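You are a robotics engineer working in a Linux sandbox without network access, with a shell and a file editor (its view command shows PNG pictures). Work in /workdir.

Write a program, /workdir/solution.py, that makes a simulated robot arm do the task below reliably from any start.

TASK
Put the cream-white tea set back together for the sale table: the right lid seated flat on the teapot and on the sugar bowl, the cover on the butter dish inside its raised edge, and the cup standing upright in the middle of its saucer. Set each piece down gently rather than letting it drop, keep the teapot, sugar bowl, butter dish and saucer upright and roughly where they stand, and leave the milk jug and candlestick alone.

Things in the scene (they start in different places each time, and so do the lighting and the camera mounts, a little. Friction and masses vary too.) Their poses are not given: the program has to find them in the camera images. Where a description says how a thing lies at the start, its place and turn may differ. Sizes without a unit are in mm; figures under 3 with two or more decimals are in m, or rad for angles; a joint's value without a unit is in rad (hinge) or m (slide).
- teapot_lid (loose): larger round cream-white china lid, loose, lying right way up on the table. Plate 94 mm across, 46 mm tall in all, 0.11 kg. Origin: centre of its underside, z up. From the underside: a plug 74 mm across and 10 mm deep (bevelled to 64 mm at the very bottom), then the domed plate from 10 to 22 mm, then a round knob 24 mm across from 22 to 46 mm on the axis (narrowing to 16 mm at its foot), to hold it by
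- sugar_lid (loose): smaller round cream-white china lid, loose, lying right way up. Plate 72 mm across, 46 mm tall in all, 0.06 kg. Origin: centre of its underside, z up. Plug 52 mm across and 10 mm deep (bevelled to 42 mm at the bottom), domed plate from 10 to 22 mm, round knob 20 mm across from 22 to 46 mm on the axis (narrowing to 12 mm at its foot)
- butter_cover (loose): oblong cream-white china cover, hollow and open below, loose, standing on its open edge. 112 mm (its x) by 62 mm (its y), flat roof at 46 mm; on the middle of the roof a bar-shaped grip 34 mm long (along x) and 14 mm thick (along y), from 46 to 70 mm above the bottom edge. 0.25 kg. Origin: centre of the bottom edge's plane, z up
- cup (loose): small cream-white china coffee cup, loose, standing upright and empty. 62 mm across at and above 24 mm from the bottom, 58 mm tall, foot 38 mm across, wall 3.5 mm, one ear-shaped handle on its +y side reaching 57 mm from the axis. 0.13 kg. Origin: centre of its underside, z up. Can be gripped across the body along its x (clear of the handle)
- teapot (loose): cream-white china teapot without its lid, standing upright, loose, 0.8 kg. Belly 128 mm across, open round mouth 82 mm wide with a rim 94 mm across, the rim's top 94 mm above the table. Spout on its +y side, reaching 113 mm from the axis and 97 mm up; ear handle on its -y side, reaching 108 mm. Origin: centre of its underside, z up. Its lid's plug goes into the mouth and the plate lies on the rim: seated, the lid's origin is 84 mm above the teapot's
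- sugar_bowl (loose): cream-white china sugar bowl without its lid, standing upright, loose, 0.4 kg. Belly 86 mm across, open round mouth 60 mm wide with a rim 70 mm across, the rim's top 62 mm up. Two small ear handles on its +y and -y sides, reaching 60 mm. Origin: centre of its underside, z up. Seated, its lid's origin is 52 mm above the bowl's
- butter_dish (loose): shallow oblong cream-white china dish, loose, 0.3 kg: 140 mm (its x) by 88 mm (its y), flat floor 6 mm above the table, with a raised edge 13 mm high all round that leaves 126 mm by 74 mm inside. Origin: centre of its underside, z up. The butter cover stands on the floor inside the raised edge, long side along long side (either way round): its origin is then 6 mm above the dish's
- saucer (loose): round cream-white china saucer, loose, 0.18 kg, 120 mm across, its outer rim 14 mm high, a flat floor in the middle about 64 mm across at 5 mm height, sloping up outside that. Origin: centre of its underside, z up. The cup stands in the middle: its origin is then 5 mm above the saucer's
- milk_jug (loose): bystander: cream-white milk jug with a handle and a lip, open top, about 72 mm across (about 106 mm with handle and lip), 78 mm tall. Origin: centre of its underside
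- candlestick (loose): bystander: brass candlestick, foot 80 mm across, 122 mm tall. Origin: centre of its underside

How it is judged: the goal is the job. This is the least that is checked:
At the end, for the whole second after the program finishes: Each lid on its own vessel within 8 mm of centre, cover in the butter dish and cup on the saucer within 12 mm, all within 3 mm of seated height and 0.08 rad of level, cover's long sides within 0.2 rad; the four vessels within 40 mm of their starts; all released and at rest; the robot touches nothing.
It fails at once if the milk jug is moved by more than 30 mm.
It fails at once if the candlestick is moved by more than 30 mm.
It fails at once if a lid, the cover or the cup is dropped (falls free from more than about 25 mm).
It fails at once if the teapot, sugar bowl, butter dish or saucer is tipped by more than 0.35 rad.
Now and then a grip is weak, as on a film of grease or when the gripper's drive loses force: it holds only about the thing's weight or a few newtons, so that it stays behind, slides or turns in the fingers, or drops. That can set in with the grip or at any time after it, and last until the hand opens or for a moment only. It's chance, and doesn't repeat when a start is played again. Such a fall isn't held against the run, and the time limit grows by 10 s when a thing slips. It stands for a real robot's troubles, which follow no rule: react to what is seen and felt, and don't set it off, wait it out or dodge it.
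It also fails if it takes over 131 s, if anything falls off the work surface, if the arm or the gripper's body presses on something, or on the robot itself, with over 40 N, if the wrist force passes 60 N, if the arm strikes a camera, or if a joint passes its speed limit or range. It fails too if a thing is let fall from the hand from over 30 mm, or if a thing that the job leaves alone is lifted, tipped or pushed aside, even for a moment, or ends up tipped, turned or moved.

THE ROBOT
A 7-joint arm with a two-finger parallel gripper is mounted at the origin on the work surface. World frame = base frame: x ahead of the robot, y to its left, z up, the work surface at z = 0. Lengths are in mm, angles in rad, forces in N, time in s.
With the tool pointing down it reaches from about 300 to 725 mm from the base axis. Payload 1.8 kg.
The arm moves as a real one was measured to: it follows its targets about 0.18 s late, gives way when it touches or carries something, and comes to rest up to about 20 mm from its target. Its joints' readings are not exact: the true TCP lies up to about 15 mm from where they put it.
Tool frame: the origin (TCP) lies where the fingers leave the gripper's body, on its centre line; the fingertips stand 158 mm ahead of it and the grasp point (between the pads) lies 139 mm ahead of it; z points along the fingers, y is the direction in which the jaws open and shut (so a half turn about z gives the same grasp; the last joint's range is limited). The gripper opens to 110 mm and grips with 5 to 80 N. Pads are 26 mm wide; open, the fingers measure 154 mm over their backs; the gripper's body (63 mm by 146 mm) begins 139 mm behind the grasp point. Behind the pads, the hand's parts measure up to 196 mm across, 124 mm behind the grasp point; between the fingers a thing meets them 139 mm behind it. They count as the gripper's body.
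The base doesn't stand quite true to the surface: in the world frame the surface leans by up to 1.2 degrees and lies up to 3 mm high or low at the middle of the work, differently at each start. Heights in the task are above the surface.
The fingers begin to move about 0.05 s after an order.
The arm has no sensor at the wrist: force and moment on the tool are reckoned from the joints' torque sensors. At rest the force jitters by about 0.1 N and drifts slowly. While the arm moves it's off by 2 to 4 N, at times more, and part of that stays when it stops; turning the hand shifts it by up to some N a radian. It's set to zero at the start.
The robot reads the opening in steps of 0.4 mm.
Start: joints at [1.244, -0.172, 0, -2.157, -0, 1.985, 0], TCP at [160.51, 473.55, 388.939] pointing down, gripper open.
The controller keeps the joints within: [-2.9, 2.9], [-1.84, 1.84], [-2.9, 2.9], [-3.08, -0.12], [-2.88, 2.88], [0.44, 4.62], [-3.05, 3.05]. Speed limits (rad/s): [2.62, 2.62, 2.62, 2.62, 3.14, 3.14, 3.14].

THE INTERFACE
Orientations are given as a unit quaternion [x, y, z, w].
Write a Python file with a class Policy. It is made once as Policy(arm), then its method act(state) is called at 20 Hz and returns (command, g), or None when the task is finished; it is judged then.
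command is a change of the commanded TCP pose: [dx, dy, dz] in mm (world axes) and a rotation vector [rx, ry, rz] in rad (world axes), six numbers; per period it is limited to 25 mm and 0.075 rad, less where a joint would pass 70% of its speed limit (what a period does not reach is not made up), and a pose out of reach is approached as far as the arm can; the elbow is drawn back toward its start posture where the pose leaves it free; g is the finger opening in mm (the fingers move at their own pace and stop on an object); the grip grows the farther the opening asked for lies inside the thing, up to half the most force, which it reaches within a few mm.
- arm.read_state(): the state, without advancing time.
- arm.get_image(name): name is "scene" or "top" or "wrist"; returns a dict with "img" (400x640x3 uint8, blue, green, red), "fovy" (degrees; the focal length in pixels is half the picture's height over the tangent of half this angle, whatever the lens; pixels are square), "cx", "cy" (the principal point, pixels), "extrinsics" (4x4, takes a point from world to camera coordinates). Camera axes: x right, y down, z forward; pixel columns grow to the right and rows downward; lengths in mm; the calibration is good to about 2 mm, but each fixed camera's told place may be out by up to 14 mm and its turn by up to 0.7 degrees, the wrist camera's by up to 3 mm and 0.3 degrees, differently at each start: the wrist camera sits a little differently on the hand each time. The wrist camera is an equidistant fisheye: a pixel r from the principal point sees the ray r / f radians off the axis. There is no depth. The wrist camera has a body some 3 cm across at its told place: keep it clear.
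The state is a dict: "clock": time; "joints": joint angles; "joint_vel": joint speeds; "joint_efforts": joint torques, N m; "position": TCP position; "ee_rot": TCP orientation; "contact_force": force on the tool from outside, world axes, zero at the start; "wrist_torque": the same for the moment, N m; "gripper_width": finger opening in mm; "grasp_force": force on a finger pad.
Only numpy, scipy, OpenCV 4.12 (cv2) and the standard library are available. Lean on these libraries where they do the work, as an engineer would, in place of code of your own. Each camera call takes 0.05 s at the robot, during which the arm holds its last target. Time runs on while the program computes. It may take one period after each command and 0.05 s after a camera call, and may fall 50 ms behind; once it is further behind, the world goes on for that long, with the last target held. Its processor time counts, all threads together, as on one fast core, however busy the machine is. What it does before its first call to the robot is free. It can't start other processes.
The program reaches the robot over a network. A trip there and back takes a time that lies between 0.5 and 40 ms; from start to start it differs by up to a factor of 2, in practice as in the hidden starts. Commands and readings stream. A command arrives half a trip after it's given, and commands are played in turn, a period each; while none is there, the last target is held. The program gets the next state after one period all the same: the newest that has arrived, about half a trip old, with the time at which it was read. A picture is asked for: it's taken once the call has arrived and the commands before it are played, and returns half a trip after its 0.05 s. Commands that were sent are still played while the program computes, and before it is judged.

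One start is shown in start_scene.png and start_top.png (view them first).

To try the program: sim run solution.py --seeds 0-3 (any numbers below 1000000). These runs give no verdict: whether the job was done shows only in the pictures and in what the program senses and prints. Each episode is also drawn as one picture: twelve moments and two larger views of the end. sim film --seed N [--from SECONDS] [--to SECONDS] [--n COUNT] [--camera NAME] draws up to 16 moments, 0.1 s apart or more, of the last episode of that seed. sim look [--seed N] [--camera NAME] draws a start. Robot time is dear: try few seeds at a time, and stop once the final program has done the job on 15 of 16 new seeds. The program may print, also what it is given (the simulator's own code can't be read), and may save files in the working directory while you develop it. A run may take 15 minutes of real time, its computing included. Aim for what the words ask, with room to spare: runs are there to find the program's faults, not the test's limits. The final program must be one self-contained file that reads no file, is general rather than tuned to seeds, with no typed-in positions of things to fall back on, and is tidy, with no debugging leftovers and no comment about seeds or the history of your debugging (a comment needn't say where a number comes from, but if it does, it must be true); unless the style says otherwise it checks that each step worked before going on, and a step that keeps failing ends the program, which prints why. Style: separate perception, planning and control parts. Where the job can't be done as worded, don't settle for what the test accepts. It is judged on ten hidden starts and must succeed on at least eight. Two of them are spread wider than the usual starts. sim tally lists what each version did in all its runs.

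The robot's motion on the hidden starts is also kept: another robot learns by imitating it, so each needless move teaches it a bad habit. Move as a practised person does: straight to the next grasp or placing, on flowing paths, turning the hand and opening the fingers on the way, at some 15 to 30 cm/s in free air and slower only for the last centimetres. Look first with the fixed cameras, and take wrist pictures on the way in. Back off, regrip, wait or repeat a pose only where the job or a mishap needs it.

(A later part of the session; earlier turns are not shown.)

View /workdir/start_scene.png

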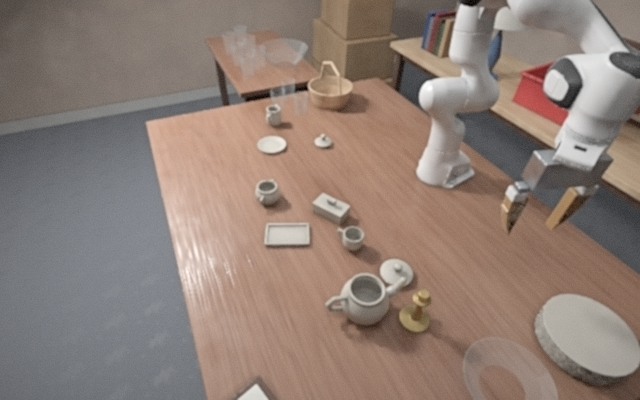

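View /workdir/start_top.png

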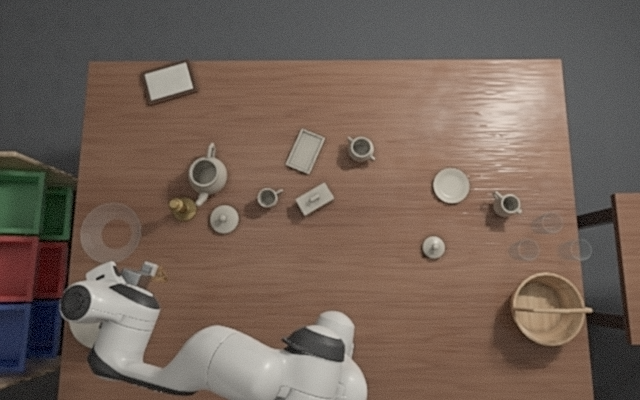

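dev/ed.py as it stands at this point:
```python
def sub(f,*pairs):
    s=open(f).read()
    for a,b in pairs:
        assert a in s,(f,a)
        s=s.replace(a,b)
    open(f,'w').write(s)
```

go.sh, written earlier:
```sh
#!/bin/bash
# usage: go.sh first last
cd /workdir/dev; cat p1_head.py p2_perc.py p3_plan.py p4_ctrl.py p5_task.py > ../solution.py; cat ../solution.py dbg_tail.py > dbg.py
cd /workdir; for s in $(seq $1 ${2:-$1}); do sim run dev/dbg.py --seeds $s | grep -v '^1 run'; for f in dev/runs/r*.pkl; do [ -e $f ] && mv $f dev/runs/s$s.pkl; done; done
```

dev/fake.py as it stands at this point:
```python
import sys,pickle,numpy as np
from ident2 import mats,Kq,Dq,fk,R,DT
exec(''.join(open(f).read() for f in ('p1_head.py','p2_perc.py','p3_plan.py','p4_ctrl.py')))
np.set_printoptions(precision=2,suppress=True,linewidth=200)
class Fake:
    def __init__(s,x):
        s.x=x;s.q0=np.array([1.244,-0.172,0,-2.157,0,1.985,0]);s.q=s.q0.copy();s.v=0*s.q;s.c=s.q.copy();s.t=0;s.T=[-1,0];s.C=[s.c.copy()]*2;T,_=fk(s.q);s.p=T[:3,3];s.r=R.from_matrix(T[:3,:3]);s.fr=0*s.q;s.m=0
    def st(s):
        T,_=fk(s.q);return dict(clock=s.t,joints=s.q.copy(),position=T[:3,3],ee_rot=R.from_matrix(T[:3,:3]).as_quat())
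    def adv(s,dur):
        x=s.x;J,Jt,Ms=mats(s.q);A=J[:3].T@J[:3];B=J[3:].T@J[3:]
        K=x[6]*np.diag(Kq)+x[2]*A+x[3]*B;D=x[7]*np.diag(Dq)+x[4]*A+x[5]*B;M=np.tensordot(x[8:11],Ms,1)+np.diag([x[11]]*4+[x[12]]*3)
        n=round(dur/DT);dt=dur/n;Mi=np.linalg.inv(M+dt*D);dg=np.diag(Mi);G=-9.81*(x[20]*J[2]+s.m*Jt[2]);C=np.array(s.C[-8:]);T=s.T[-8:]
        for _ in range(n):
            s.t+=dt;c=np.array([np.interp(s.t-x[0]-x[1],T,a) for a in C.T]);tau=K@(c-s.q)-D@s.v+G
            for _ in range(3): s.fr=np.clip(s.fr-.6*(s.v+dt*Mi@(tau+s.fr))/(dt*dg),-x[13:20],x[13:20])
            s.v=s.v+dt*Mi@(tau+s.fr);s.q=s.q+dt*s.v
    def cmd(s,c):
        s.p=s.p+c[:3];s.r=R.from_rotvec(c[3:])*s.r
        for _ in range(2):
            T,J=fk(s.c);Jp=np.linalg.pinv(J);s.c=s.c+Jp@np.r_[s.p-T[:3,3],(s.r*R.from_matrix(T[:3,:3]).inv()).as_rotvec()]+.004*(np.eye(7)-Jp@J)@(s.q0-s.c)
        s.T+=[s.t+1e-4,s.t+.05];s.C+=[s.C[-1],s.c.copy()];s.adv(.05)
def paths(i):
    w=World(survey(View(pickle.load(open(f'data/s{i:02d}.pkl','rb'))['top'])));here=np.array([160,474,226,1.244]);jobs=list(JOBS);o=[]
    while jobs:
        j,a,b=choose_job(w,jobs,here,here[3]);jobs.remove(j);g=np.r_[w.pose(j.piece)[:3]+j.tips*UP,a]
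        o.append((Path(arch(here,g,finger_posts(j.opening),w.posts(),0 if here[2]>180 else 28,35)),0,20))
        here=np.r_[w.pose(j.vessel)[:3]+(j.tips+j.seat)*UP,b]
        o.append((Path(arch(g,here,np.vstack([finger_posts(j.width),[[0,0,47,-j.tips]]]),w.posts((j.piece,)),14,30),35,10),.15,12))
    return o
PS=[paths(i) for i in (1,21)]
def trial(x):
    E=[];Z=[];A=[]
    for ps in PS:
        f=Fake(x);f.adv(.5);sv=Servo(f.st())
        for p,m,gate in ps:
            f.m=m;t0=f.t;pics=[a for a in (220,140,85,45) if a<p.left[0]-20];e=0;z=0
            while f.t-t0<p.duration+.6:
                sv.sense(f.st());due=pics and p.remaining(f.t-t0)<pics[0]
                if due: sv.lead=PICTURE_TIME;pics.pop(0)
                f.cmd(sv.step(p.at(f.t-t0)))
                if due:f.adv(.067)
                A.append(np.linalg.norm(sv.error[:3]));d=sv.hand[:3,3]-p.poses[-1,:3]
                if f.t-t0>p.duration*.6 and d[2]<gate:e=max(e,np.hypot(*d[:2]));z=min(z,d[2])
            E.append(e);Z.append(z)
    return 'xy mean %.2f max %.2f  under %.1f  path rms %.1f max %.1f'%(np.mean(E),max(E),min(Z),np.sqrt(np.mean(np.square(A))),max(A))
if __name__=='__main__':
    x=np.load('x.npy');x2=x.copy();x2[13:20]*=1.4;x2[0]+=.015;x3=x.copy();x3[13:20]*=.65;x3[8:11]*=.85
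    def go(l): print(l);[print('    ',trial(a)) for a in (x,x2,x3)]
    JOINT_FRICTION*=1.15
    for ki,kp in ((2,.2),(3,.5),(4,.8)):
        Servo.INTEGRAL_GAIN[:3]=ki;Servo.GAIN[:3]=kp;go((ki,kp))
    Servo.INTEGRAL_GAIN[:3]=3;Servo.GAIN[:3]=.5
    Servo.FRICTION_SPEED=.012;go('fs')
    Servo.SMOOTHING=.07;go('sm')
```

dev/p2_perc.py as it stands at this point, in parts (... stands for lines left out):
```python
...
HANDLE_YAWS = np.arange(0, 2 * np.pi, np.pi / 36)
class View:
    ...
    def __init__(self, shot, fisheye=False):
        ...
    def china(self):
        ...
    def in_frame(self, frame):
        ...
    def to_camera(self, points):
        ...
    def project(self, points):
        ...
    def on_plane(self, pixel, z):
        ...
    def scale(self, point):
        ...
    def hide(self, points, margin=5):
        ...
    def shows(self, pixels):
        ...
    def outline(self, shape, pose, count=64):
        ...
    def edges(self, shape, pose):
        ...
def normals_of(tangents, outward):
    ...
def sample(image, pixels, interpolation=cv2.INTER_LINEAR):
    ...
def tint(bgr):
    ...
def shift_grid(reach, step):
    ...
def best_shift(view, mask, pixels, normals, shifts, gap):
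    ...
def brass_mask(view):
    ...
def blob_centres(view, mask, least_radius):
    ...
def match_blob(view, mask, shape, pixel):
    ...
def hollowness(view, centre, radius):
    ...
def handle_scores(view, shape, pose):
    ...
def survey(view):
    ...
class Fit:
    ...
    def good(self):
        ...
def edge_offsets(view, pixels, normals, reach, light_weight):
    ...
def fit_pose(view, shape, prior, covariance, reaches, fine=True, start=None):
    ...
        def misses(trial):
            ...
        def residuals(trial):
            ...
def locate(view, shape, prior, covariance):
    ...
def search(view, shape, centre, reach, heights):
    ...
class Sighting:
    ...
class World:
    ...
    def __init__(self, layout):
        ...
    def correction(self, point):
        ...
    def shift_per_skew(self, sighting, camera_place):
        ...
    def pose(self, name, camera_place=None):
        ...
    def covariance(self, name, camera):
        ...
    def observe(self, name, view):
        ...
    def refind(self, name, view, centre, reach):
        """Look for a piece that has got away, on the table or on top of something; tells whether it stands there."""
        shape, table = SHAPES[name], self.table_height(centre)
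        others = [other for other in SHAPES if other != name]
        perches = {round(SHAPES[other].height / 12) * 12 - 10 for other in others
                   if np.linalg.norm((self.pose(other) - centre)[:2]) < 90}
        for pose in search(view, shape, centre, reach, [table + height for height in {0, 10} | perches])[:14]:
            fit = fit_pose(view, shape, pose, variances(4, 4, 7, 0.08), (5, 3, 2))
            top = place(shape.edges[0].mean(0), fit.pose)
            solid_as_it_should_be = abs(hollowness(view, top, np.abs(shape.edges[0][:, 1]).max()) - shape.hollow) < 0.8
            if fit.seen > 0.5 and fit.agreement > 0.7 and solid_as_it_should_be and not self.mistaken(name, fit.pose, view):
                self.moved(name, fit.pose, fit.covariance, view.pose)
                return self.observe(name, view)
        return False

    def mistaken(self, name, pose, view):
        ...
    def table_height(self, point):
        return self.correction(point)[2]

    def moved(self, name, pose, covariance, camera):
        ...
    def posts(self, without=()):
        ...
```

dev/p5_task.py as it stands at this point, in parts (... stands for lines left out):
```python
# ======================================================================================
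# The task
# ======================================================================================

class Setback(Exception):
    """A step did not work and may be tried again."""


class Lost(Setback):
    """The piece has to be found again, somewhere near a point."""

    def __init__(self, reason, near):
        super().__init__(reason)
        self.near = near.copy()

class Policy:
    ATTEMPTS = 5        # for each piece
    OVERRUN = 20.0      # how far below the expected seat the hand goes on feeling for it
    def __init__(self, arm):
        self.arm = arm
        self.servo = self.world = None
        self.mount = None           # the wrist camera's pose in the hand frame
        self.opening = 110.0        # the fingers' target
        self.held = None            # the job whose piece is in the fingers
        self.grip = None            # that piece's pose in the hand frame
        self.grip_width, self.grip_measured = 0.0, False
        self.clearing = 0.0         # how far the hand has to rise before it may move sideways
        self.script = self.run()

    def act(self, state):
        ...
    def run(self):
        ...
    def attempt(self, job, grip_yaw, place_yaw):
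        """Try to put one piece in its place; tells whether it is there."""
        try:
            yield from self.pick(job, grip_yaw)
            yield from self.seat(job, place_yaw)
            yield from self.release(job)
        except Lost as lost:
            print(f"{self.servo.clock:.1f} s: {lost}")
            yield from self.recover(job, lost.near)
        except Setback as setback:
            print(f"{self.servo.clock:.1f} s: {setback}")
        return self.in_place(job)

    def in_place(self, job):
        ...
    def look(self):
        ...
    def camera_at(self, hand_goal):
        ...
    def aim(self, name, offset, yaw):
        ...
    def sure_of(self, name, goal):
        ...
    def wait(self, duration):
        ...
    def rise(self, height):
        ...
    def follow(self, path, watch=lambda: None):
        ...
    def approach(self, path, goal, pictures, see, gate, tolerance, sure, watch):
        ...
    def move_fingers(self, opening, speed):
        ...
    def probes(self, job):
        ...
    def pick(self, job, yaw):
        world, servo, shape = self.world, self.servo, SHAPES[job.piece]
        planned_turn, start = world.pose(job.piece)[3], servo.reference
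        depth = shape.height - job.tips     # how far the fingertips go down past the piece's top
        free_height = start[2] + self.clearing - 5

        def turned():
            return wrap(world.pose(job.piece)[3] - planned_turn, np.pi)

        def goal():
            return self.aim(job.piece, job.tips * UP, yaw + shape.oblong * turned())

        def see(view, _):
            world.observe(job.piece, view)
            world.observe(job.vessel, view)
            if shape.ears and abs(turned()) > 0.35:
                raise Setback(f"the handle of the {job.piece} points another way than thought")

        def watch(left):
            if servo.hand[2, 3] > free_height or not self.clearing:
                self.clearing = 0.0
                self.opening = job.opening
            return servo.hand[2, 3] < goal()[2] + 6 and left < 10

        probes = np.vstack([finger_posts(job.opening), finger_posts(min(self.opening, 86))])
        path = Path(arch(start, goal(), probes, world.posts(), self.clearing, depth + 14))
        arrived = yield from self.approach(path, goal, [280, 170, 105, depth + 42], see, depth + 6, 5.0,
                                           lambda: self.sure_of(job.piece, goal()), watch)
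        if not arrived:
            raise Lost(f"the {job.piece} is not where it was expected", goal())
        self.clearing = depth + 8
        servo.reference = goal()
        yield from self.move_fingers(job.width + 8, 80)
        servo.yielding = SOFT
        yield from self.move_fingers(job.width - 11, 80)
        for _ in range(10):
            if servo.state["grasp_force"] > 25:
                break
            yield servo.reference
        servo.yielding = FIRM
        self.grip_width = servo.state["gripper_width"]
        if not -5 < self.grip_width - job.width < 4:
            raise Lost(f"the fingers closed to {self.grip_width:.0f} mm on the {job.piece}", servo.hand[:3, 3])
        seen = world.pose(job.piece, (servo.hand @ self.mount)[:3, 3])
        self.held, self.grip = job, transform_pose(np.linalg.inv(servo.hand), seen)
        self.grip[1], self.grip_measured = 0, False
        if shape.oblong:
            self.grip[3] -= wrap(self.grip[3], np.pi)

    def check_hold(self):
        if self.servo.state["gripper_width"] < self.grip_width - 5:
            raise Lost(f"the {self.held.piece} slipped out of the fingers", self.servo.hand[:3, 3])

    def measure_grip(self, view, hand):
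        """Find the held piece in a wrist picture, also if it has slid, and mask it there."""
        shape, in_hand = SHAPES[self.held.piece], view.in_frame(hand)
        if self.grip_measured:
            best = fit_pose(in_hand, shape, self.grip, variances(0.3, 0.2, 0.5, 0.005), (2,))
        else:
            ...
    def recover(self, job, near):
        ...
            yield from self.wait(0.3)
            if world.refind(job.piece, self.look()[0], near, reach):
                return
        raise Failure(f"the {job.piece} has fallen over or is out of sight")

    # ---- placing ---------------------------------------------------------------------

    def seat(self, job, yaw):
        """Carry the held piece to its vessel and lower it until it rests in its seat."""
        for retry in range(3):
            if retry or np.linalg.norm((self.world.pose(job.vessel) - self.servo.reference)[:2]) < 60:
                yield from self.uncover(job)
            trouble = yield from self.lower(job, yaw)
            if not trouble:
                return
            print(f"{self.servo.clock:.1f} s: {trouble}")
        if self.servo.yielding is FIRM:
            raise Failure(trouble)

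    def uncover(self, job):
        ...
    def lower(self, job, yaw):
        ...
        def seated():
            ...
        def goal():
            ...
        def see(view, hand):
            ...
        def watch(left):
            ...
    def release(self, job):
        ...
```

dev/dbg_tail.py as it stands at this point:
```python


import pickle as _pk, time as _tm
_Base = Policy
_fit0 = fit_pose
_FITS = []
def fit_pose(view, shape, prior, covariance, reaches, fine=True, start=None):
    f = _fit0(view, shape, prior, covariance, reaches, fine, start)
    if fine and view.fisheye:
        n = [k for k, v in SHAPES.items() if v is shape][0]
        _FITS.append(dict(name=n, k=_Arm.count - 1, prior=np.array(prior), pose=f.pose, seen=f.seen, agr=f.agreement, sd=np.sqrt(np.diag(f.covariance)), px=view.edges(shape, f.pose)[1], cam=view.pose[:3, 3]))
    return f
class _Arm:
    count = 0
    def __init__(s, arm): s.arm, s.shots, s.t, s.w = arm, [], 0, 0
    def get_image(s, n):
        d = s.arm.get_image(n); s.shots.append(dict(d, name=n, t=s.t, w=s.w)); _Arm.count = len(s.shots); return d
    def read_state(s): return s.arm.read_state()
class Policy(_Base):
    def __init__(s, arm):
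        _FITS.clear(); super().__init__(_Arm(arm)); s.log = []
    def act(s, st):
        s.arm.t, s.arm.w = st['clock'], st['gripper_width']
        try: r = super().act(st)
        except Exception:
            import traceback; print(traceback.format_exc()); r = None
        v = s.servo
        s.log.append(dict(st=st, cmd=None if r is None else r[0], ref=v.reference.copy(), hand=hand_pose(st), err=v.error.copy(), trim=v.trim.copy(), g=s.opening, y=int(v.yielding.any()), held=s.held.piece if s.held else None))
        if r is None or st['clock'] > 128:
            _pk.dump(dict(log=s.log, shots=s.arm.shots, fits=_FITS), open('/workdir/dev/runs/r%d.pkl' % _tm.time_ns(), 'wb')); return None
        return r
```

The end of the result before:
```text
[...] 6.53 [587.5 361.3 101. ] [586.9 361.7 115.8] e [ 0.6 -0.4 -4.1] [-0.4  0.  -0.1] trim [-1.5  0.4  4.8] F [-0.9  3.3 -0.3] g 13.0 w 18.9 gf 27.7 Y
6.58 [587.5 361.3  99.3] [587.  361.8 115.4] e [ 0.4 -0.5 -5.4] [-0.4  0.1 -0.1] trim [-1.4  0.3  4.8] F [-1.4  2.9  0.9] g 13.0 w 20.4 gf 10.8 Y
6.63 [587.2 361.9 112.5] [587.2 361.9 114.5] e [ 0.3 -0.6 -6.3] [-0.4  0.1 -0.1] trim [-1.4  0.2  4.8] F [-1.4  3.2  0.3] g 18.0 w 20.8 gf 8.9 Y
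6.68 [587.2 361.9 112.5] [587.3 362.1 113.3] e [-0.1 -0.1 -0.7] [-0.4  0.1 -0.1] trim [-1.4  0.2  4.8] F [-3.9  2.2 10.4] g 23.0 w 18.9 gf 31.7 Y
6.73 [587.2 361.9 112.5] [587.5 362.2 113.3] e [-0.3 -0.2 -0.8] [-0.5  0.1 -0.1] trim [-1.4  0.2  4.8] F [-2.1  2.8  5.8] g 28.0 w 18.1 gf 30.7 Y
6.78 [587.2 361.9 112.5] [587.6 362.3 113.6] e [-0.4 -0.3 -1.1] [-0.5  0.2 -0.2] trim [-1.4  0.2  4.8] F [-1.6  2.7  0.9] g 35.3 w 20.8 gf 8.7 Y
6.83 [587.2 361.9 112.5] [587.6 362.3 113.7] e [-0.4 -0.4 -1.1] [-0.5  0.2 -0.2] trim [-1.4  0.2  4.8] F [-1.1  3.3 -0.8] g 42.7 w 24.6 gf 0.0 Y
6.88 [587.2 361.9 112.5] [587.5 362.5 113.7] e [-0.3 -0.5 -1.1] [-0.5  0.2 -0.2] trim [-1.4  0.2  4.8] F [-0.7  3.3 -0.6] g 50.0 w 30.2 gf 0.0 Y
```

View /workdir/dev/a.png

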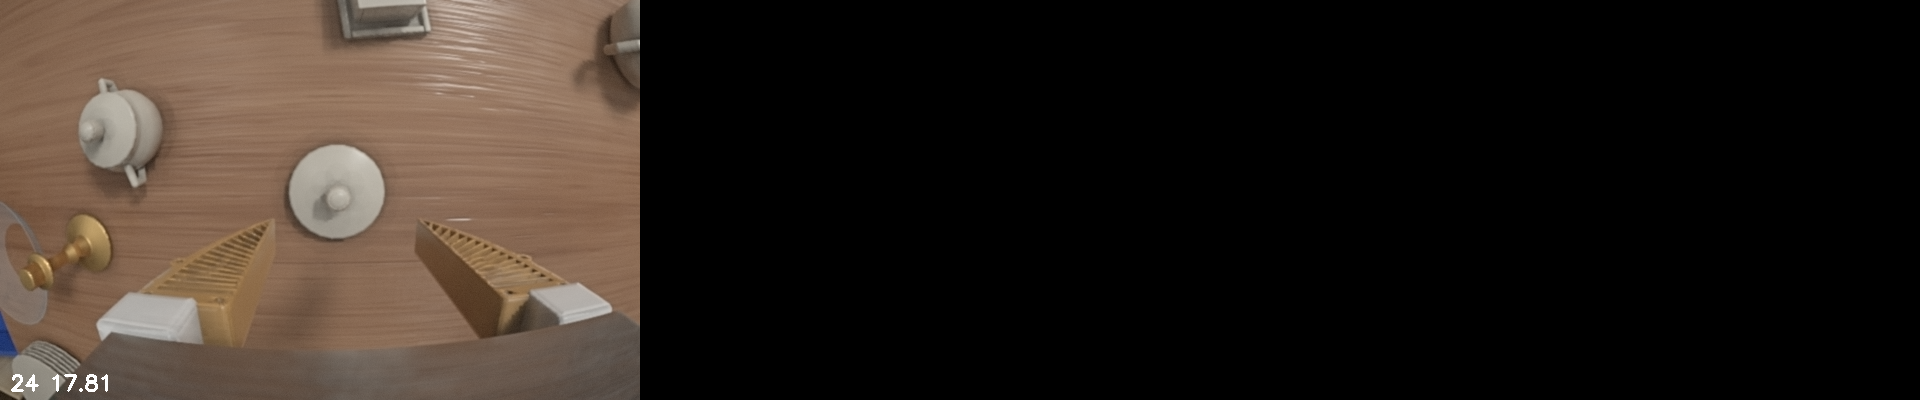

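```bash
cd /workdir/dev; python3 - <<'E'
from ed import sub
sub('p2_perc.py',("np.linalg.norm((self.pose(other) - centre)[:2]) < 90","np.linalg.norm(self.pose(other)[:2] - centre[:2]) < 90"),("return self.correction(point)[2]","return self.correction(point[:3])[2]"))
sub('p5_task.py',
('''            yield from self.seat(job, place_yaw)
''','''            yield from self.carry(job, place_yaw)
'''),
('''        probes = np.vstack([finger_posts(job.opening), finger_posts(min(self.opening, 86))])
        path = Path(arch(start, goal(), probes, world.posts(), self.clearing, depth + 14))
        arrived = yield from self.approach(path, goal, [280, 170, 105, depth + 42], see, depth + 6, 5.0,
                                           lambda: self.sure_of(job.piece, goal()), watch)
        if not arrived:
            raise Lost(f"the {job.piece} is not where it was expected", goal())
        self.clearing = depth + 8
        servo.reference = goal()
        yield from self.move_fingers(job.width + 8, 80)
        servo.yielding = SOFT
        yield from self.move_fingers(job.width - 11, 80)
''','''        if np.linalg.norm((goal() - start) * (1, 1, 1, 40)) > 10:       # else the fingers are around it already
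            probes = np.vstack([finger_posts(job.opening), finger_posts(min(self.opening, 86))])
            path = Path(arch(start, goal(), probes, world.posts(), self.clearing, depth + 14))
            arrived = yield from self.approach(path, goal, [280, 170, 105, depth + 42], see, depth + 6, 5.0,
                                               lambda: self.sure_of(job.piece, goal()), watch)
            if not arrived:
                raise Lost(f"the {job.piece} is not where it was expected", goal())
        self.clearing = depth + 8
        servo.reference = goal()
        yield from self.close_on(job)

    def close_on(self, job):
        world, servo = self.world, self.servo
        yield from self.move_fingers(job.width + 8, 80)
        servo.yielding = SOFT
        yield from self.move_fingers(job.width - 14, 90)
'''),
('''            if servo.state["grasp_force"] > 25:
''','''            if servo.state["grasp_force"] > FIRM_GRIP:
'''),
("if not -5 < self.grip_width - job.width < 4:","if not -10 < self.grip_width - job.width < 4:"),
("        if shape.oblong:\n            self.grip[3]","        if SHAPES[job.piece].oblong:\n            self.grip[3]"),
('''        if self.servo.state["gripper_width"] < self.grip_width - 5:
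''','''        if self.servo.state["gripper_width"] < max(self.grip_width - 7, self.opening + 3):
'''),
('''    def seat(self, job, yaw):
        """Carry the held piece to its vessel and lower it until it rests in its seat."""
''','''    def carry(self, job, yaw):
        """Carry the held piece to its vessel and lower it until it rests in its seat."""
        self.lifted_from = self.servo.hand[:3, 3].copy()
        try:
            yield from self.seat(job, yaw)
        except WeakGrip as weak:
            print(f"{self.servo.clock:.1f} s: {weak}")
            self.servo.rest_at(np.r_[self.servo.hand[:3, 3], self.servo.history[0][4]])
            self.servo.reference = np.r_[self.lifted_from, self.servo.reference[3]]
            yield from self.wait(0.6)
            self.servo.yielding = SOFT

    def seat(self, job, yaw):
'''),
('''    def check_hold(self):
''','''    def check_hold(self):
        just_lifting = np.linalg.norm(self.servo.hand[:3, 3] - self.lifted_from) < 8 and self.servo.yielding is FIRM
        if just_lifting and self.servo.state["grasp_force"] < FIRM_GRIP:
            raise WeakGrip(f"the grip on the {self.held.piece} is weak")
'''),
('''class Lost(Setback):''','''class WeakGrip(Setback):
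    """The grip has given way before the piece left its place."""


class Lost(Setback):'''),
("class Setback(Exception):","FIRM_GRIP = 30.0        # N on a pad; a sound grip reads 40\n\n\nclass Setback(Exception):"),
("        self.clearing = 0.0         #","        self.lifted_from = None     # where the hand took hold of it\n        self.clearing = 0.0         #"),
)
E
cat >> dbg_tail.py <<'E'
E
python3 - <<'E'
import sys;sys.path.insert(0,'/workdir/dev')
from ed import sub
sub('/workdir/dev/dbg_tail.py',("        v = s.servo\n","        v = s.servo\n        if s.held and st['grasp_force'] < 33 and s.log[-1]['st']['grasp_force'] >= 33 and s.opening < s.held.width - 10: print('   WEAK at %.2f' % st['clock'], s.held.piece, v.hand[:3, 3].round())\n"))
E
./go.sh 8 9;  ./go.sh 14; ./go.sh 21; ./go.sh 2 3
```

```text
seed 8: ran (27.08 s, 0.11 s of it while the program computed)
  peaks (forces smoothed over 0.04 s; joint_speed as a share of its limit): {'wrist_N': 6.65, 'joint_speed': 0.45}
  printed:
    teapot_lid touched True miss [-0.5  0.4  4.4] grip [ -0.17  -0.43 -27.19  -0.59] skew [ 0.005  0.004 -0.005] 6.425
       after [ 0.02  0.18  2.16 -5.3 ]
    cup touched True miss [ 0.8  1.  -1. ] grip [ -1.39  -0.27 -23.66   4.1 ] skew [ 0.017 -0.007 -0.012] 12.0583
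       after [ 0.94  1.87 -0.85  4.3 ]
    sugar_lid touched True miss [ 0.3 -0.7 -1.2] grip [ -1.58  -1.47 -28.5    0.19] skew [ 0.019 -0.006 -0.01 ] 18.15
       after [ 0.58 -0.79 -2.49 -0.2 ]
    butter_cover touched True miss [-0.5  1.  -0.3] grip [  0.07  -0.31 -50.44   3.14] skew [ 0.02  -0.003 -0.009] 24.2
       after [-0.58  1.02  0.1  -0.  ]
    The tea set is together.
seed 8 drawn, picture: /workdir/pics/film_33_8.png
seed 9: ran (27.15 s, 0.17 s of it while the program computed)
  peaks (forces smoothed over 0.04 s; joint_speed as a share of its limit): {'wrist_N': 9.47, 'joint_speed': 0.45}
  printed:
    teapot_lid touched True miss [ 0.3  0.2 -0.9] grip [  0.49  -1.75 -26.84  -0.79] skew [ 0.009  0.005 -0.011] 6.1667
       after [ 0.53 -0.29 -1.33 -1.56]
    sugar_lid touched True miss [ 0.8  0.3 -2.1] grip [ -0.88  -2.02 -25.75  -0.21] skew [ 0.012 -0.    -0.013] 11.4833
       after [ 0.53 -0.26 -4.36 -5.31]
    butter_cover touched True miss [1.2 0.9 2.9] grip [ -0.73  -2.17 -51.57   3.14] skew [ 0.019  0.    -0.014] 17.825
       after [2.48 0.64 0.56 0.01]
    cup touched True miss [ 3.1  1.3 -0.2] grip [ -0.26  -1.86 -23.99   1.57] skew [ 0.022  0.002 -0.014] 24.2167
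       after [ 4.03  1.46 -0.02  1.76]
    The tea set is together.
seed 9 drawn, picture: /workdir/pics/film_34_9.png
seed 14: ran (30.37 s, 0.12 s of it while the program computed)
  peaks (forces smoothed over 0.04 s; joint_speed as a share of its limit): {'wrist_N': 6.87, 'joint_speed': 0.44}
  printed:
    butter_cover touched True miss [-0.6  2.1  2.1] grip [  1.25  -1.73 -51.97   0.  ] skew [ 0.002  0.007 -0.01 ] 6.0333
       after [-0.07  2.7   0.34  0.01]
    sugar_lid touched True miss [ 1.6 -1.   2.3] grip [  0.74  -2.43 -26.25  -0.2 ] skew [ 0.01   0.006 -0.009] 12.8333
       after [ 0.71 -0.3   0.75 -5.11]
    teapot_lid touched True miss [-0.6  0.1  0.7] grip [  0.17  -1.63 -26.22   0.  ] skew [ 0.011  0.005 -0.011] 19.3833
       after [-1.88  0.65 -1.76 -1.16]
    cup touched True miss [ 0.3 -0.8  6.9] grip [ -0.27  -1.92 -25.57   5.33] skew [ 0.014  0.007 -0.01 ] 24.4167
    24.4 s: the cup stopped 7 mm above its seat
    cup touched True miss [ 0.8 -0.6 -2.2] grip [ -0.28  -1.92 -25.65   5.33] skew [ 0.014  0.007 -0.01 ] 27.4333
       after [ 1.27 -0.6  -2.29  3.95]
    The tea set is together.
seed 14 drawn, picture: /workdir/pics/film_35_14.png
seed 21: ran (29.27 s, 0.17 s of it while the program computed)
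  peaks (forces smoothed over 0.04 s; joint_speed as a share of its limit): {'wrist_N': 7.84, 'joint_speed': 0.45}
  printed:
    cup touched True miss [ 2.9  1.8 -0.9] grip [  1.57  -1.3  -24.79  -1.13] skew [ 0.008  0.008 -0.009] 6.675
       after [ 2.98  2.13 -0.67 -0.34]
    butter_cover touched True miss [ 0.5 -0.4  0.4] grip [ -1.28  -1.57 -53.18   0.  ] skew [ 0.018  0.003 -0.01 ] 13.1917
       after [ 3.6  -0.21  0.71 -0.  ]
    sugar_lid touched True miss [-0.3  0.5 -3.6] grip [  1.38  -1.34 -27.81  -0.99] skew [ 0.018  0.001 -0.012] 19.4167
       after [-1.1  -1.5  -5.88 -3.34]
    teapot_lid touched True miss [ 1.9 -1.7  4.1] grip [ -0.62  -1.85 -25.4    0.  ] skew [ 0.019  0.    -0.011] 26.3917
       after [ 1.12 -1.12  1.42 -2.17]
    The tea set is together.
seed 21 drawn, picture: /workdir/pics/film_36_21.png
seed 2: ran (31.07 s, 0.16 s of it while the program computed)
  peaks (forces smoothed over 0.04 s; joint_speed as a share of its limit): {'wrist_N': 8.11, 'joint_speed': 0.38}
  printed:
    sugar_lid touched True miss [0.3 0.6 0.6] grip [  0.72  -1.45 -27.35  -0.59] skew [ 0.018  0.002 -0.007] 5.6417
       after [-0.2  -0.17 -1.83 -2.75]
    butter_cover touched True miss [ 0.5  1.4 -1. ] grip [ -0.76  -1.66 -52.77   3.14] skew [ 0.019  0.003 -0.006] 12.875
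       after [ 0.69  0.95 -0.9   0.  ]
    18.1 s: the teapot can't be seen well enough
    20.5 s: the teapot can't be seen well enough
    22.9 s: the teapot can't be seen well enough
    cup touched True miss [ 1.1  0.8 -1.1] grip [  0.11  -1.41 -24.71   4.45] skew [ 0.021  0.007 -0.009] 28.15
       after [ 1.57  0.94 -1.18  4.84]
    Giving up: the teapot can't be seen well enough.
seed 2 drawn, picture: /workdir/pics/film_37_2.png
seed 3: ran (29.05 s, 0.1 s of it while the program computed)
  peaks (forces smoothed over 0.04 s; joint_speed as a share of its limit): {'wrist_N': 8.1, 'joint_speed': 0.45}
  printed:
    sugar_lid touched True miss [0.5 0.3 3.7] grip [ -0.42  -0.8  -26.58  -0.4 ] skew [ 0.002  0.01  -0.005] 6.0333
       after [-0.96  0.02  0.6  -1.57]
    butter_cover touched True miss [ 0.9  0.9 -0.4] grip [ -1.6   -0.59 -50.54   3.14] skew [ 0.003  0.006 -0.01 ] 12.9917
       after [0.63 0.68 0.15 0.01]
    cup touched True miss [ 2.8  0.1 -2. ] grip [  0.27  -1.05 -23.88   1.92] skew [ 0.005  0.003 -0.01 ] 20.6667
       after [ 2.6   0.28 -1.78  1.52]
    teapot_lid touched True miss [-1.7  0.2  0.7] grip [  0.04  -0.29 -27.78   0.4 ] skew [ 0.007  0.002 -0.012] 26.175
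       after [-2.99 -0.35 -1.97 -1.96]
    The tea set is together.
seed 3 drawn, picture: /workdir/pics/film_38_3.png
```

```bash
cd /workdir/dev; python3 show.py 2 fits 13 23 | grep -v _lid; python3 show.py 14 log 23.8 24.7; python3 show.py 8 log 5.9 6.8;python3 show.py 21 log 25.9 26.7; python3 show.py 2 pics 14 20.2
```

View /workdir/dev/a.png

```text
13.28 19 butter_cover [ 553.2 -453.4    3. ] 1.257 d [ 0.2 -0.7  0.4] seen 0.48 agr 0.78 [0.4 0.3 2.6] cam [ -4. -71. 274.]
23.80 [ 591.7 -394.8   55.5] [ 574.2 -390.7   76.9] e [1.9 2.5 1.3] [ 0.1 -0.4 -0.6] trim [0.5 3.3 0.4] F [-0.9  0.5 -2.4] g 48.0 w 58.6 gf 40.0 
23.85 [ 591.5 -394.3   48.7] [ 580.3 -393.    72.2] e [1.5 1.3 5.5] [ 0.2 -0.5 -0.5] trim [0.9 3.8 1.7] F [ 0.5  0.5 -0.1] g 48.0 w 58.6 gf 40.0 
23.97 [ 591.4 -394.3   46.7] [ 586.7 -393.7   59.7] e [1.6 0.3 7. ] [ 0.1 -0.6 -0.5] trim [1.1 3.9 2.6] F [ 0.9  1.9 -2.8] g 48.0 w 58.6 gf 40.0 
24.02 [ 591.4 -394.2   45. ] [ 587.6 -393.3   54.8] e [ 2.1 -0.7  8. ] [ 0.  -0.7 -0.5] trim [1.4 3.8 3.6] F [ 1.1  0.9 -2.8] g 48.0 w 58.6 gf 40.0 
24.07 [ 591.4 -394.2   43.3] [ 588.2 -393.    50.9] e [ 2.6 -1.3  8.1] [ 0.  -0.7 -0.5] trim [1.7 3.6 4.6] F [ 0.4  2.6 -3.1] g 48.0 w 58.6 gf 40.0 
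24.12 [ 591.4 -394.2   41.5] [ 589.  -393.2   48.3] e [ 2.1 -1.2  7.2] [ 0.1 -0.6 -0.6] trim [2.  3.5 5.5] F [ 1.1  3.3 -2.8] g 48.0 w 58.6 gf 40.0 
24.17 [ 591.4 -394.2   39.8] [ 590.  -393.7   46.9] e [ 1.4 -0.7  5.5] [ 0.2 -0.5 -0.6] trim [2.2 3.4 6.2] F [-0.1  3.2 -3.3] g 48.0 w 58.6 gf 40.0 Y
24.22 [ 591.4 -394.2   38. ] [ 590.6 -394.1   46.4] e [ 0.7 -0.3  3.5] [ 0.2 -0.3 -0.5] trim [2.3 3.3 6.2] F [ 1.1  3.1 -3.5] g 48.0 w 58.6 gf 40.0 Y
24.27 [ 591.4 -394.2   36.3] [ 591.1 -394.4   46.3] e [0.3 0.1 1.3] [ 0.2 -0.2 -0.5] trim [2.3 3.4 6.2] F [ 0.5  2.7 -3.3] g 48.0 w 58.6 gf 40.0 Y
24.32 [ 591.4 -394.2   34.5] [ 591.5 -394.7   46.3] e [-0.1  0.4 -0.7] [ 0.3 -0.1 -0.5] trim [2.3 3.4 6.2] F [ 0.1  2.4 -2.7] g 48.0 w 58.6 gf 40.0 Y
24.37 [ 591.4 -394.2   32.8] [ 591.7 -394.9   46. ] e [-0.3  0.6 -2.4] [ 0.2 -0.1 -0.4] trim [2.3 3.5 6.2] F [-0.8  2.5 -2.4] g 48.0 w 58.6 gf 40.0 Y
24.42 [ 591.7 -395.    44.7] [ 591.7 -395.    45.3] e [-0.3  0.7 -3.5] [ 0.2  0.  -0.4] trim [2.2 3.6 6.2] F [-0.3  2.  -2.7] g 48.0 w 58.6 gf 40.0 
24.47 [ 591.7 -395.    46.9] [ 591.6 -394.9   44.2] e [ 0.1 -0.1 -0.9] [ 0.2  0.  -0.3] trim [2.2 3.6 6.1] F [ 0.1  1.6 -2.7] g 48.0 w 58.6 gf 40.0 
24.52 [ 591.7 -395.    51.2] [ 591.5 -394.7   42.8] e [ 0.2 -0.2  0.5] [ 0.2  0.1 -0.3] trim [2.3 3.5 6.1] F [ 0.3  1.2 -2.1] g 48.0 w 58.6 gf 40.0 
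24.57 [ 591.7 -395.    57.2] [ 591.1 -394.5   41.9] e [ 0.5 -0.5  1.5] [ 0.1  0.  -0.2] trim [2.3 3.5 6.3] F [ 0.7  0.8 -2.9] g 48.0 w 58.6 gf 40.0 
24.62 [ 591.7 -394.9   62.2] [ 591.2 -394.4   42. ] e [ 0.4 -0.5  1.7] [ 0.1  0.1 -0.2] trim [2.4 3.4 6.5] F [ 1.   0.4 -2.1] g 48.0 w 58.6 gf 40.0 
24.67 [ 591.4 -393.8   65.2] [ 591.6 -394.6   42.9] e [ 0.1 -0.3  1.7] [ 0.1  0.1 -0.1] trim [2.4 3.4 6.7] F [ 0.9  0.7 -2.7] g 48.0 w 58.6 gf 40.0 
5.92 [587.4 361.2 118.5] [587.  359.7 132.2] e [0.5 0.3 3.4] [-0.1 -0.4 -0. ] trim [-1.7 -0.2  3.4] F [-2.2  4.  -0.6] g 10.0 w 20.0 gf 40.0 
5.97 [587.4 361.2 116.8] [587.8 360.1 128.6] e [-0.4  0.4  3.3] [-0.2 -0.2 -0. ] trim [-1.7 -0.2  3.8] F [-1.3  3.2 -0.2] g 10.0 w 20.0 gf 40.0 
6.03 [587.4 361.2 115. ] [588.1 360.2 125.5] e [-0.7  0.7  3. ] [-0.2 -0.2  0. ] trim [-1.8 -0.1  4.2] F [-2.1  3.5 -1.1] g 10.0 w 20.0 gf 40.0 
6.08 [587.4 361.2 113.3] [588.1 360.2 123.1] e [-0.6  0.9  2.6] [-0.2 -0.1  0. ] trim [-1.9  0.   4.5] F [-2.1  2.7 -1.4] g 10.0 w 20.0 gf 40.0 
6.12 [587.4 361.2 111.5] [587.8 360.2 121.3] e [-0.4  0.9  1.9] [-0.3 -0.1 -0. ] trim [-1.9  0.2  4.7] F [-0.9  1.7 -1. ] g 10.0 w 20.0 gf 40.0 Y
6.17 [587.4 361.2 109.8] [587.4 360.2 119.8] e [0.  0.9 1.2] [-0.3 -0.1 -0. ] trim [-1.9  0.3  4.7] F [-1.1  2.3 -1.4] g 10.0 w 20.0 gf 40.0 Y
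6.22 [587.4 361.2 108. ] [587.  360.4 118.6] e [0.4 0.7 0.4] [-0.3 -0.1 -0. ] trim [-1.9  0.4  4.7] F [-0.7  1.9 -1.9] g 10.0 w 20.0 gf 40.0 Y
6.28 [587.4 361.2 106.3] [586.6 360.7 117.4] e [ 0.8  0.5 -0.3] [-0.3 -0.1 -0.1] trim [-1.8  0.4  4.7] F [-1.5  2.6 -1.8] g 10.0 w 20.0 gf 40.0 Y
6.33 [587.4 361.2 104.5] [586.4 361.  116.2] e [ 1.   0.2 -0.9] [-0.3 -0.1 -0.1] trim [-1.6  0.4  4.7] F [-2.   4.9  1.1] g 10.0 w 20.0 gf 40.0 Y
6.38 [587.4 361.2 102.8] [586.4 361.3 115.8] e [ 1.  -0.1 -2.3] [-0.3 -0.  -0.1] trim [-1.5  0.4  4.7] F [-1.9  4.1  2.7] g 10.0 w 20.0 gf 40.0 Y
6.42 [586.9 361.6 113.8] [586.9 361.6 115.8] e [ 0.5 -0.4 -4.1] [-0.4  0.  -0.1] trim [-1.5  0.4  4.7] F [-2.1  3.7  3. ] g 14.5 w 20.0 gf 40.0 Y
6.47 [586.9 361.6 113.8] [587.1 361.7 115.8] e [-0.2 -0.1 -1.9] [-0.4  0.1 -0.1] trim [-1.5  0.4  4.7] F [-1.6  3.5  3.5] g 19.0 w 20.0 gf 40.0 Y
6.53 [586.9 361.6 113.8] [587.2 361.8 115.7] e [-0.4 -0.2 -1.9] [-0.4  0.1 -0.1] trim [-1.5  0.4  4.7] F [-1.7  3.2  4.1] g 23.5 w 20.0 gf 40.0 Y
6.58 [586.9 361.6 113.8] [587.3 361.8 115.9] e [-0.4 -0.3 -2. ] [-0.4  0.1 -0.1] trim [-1.5  0.4  4.7] F [-1.7  3.   2.2] g 28.0 w 20.0 gf 40.0 Y
6.62 [586.9 361.6 113.8] [587.3 361.8 116. ] e [-0.5 -0.3 -2.1] [-0.4  0.1 -0.1] trim [-1.5  0.4  4.7] F [-1.1  3.4 -0.3] g 35.3 w 21.9 gf 4.5 Y
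6.67 [586.9 361.6 113.8] [587.2 362.  115.9] e [-0.4 -0.4 -2.1] [-0.4  0.1 -0.2] trim [-1.5  0.4  4.7] F [-1.5  3.3 -0.3] g 42.7 w 24.9 gf 0.0 Y
6.72 [586.9 361.6 113.8] [587.1 362.1 116. ] e [-0.3 -0.6 -2.1] [-0.4  0.1 -0.2] trim [-1.5  0.4  4.7] F [-1.1  3.4 -0.5] g 50.0 w 30.2 gf 0.0 Y
6.78 [586.9 361.6 113.8] [587.  362.3 115.9] e [-0.2 -0.8 -2.1] [-0.4  0.1 -0.2] trim [-1.5  0.4  4.7] F [-0.9  3.2 -0.5] g 50.0 w 37.0 gf 0.0 Y
25.94 [599.  403.6 113.6] [599.1 401.4 125.6] e [-0.2  1.3  3.6] [ 0.  -0.3 -0.1] trim [-1.4 -2.2  4.2] F [ 0.6 -0.1 -0.9] g 10.0 w 20.0 gf 40.0 
25.99 [599.  403.6 111.9] [599.9 401.3 122.4] e [-0.9  1.8  3.4] [-0.  -0.1 -0.1] trim [-1.5 -1.9  4.7] F [-0.4 -1.  -0.5] g 10.0 w 20.0 gf 40.0 
26.04 [599.  403.6 110.1] [600.4 400.9 119.8] e [-1.4  2.4  3.1] [-0.   0.  -0.1] trim [-1.7 -1.6  5. ] F [ 1.2 -1.3 -1.3] g 10.0 w 20.0 gf 40.0 
26.09 [599.  403.6 108.4] [600.7 400.3 117.7] e [-1.7  3.1  2.6] [ 0.   0.1 -0.1] trim [-1.9 -1.2  5.4] F [ 1.4 -1.  -1.4] g 10.0 w 20.0 gf 40.0 
26.14 [599.  403.6 106.6] [601.  400.1 116. ] e [-1.9  3.4  2. ] [ 0.1  0.2 -0.1] trim [-2.1 -0.8  5.6] F [ 0.7 -0.2 -0.5] g 10.0 w 20.0 gf 40.0 Y
26.19 [599.  403.6 104.9] [600.9 400.4 114.7] e [-1.9  3.2  1.3] [ 0.1  0.3 -0.1] trim [-2.4 -0.4  5.6] F [ 1.1 -0.1 -0.8] g 10.0 w 20.0 gf 40.0 Y
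26.24 [599.  403.6 103.1] [600.8 400.6 113.4] e [-1.8  3.   0.6] [ 0.2  0.4 -0.2] trim [-2.6 -0.   5.6] F [ 1.7 -1.7 -0.4] g 10.0 w 20.0 gf 40.0 Y
26.29 [599.  403.6 101.4] [600.5 400.7 112.1] e [-1.4  2.9  0.1] [ 0.3  0.4 -0.2] trim [-2.8  0.3  5.6] F [ 0.4 -2.2  0.7] g 10.0 w 20.0 gf 40.0 Y
26.34 [599.  403.6  99.6] [600.6 401.1 111.7] e [-1.6  2.5 -1.3] [ 0.3  0.5 -0.2] trim [-3.   0.6  5.6] F [ 0.4 -2.7  3.9] g 10.0 w 20.0 gf 40.0 Y
26.39 [600.9 401.8 109.7] [600.9 401.8 111.7] e [-1.9  1.7 -3.1] [ 0.2  0.6 -0.1] trim [-3.2  0.8  5.6] F [ 0.5 -2.7  5.4] g 14.5 w 20.0 gf 40.0 Y
26.44 [600.9 401.8 109.7] [601.2 402.4 111.6] e [-0.3 -0.6 -1.9] [ 0.2  0.7 -0.1] trim [-3.2  0.8  5.6] F [-0.3 -3.8  6.8] g 19.0 w 20.0 gf 40.0 Y
26.49 [600.9 401.8 109.7] [601.5 402.8 111.6] e [-0.5 -1.  -1.9] [0.1 0.7 0. ] trim [-3.2  0.8  5.6] F [ 0.1 -3.2  6.9] g 23.5 w 20.0 gf 40.0 Y
26.54 [600.9 401.8 109.7] [601.4 402.9 111.9] e [-0.5 -1.  -2.1] [0.1 0.7 0.1] trim [-3.2  0.8  5.6] F [ 0.3 -2.3  1.9] g 28.0 w 20.0 gf 40.0 Y
26.59 [600.9 401.8 109.7] [601.3 402.9 111.9] e [-0.4 -1.  -2.2] [0.  0.6 0.3] trim [-3.2  0.8  5.6] F [ 0.4 -1.9  0.8] g 35.3 w 21.9 gf 4.5 Y
26.64 [600.9 401.8 109.7] [601.3 402.7 111.6] e [-0.3 -0.9 -1.9] [-0.   0.6  0.4] trim [-3.2  0.8  5.6] F [ 0.1 -1.5  0.2] g 42.7 w 24.9 gf 0.0 Y
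26.69 [600.9 401.8 109.7] [601.4 402.3 111.4] e [-0.4 -0.4 -1.6] [0.  0.5 0.5] trim [-3.2  0.8  5.6] F [ 0.4 -1.1  0. ] g 50.0 w 30.2 gf 0.0 Y
```

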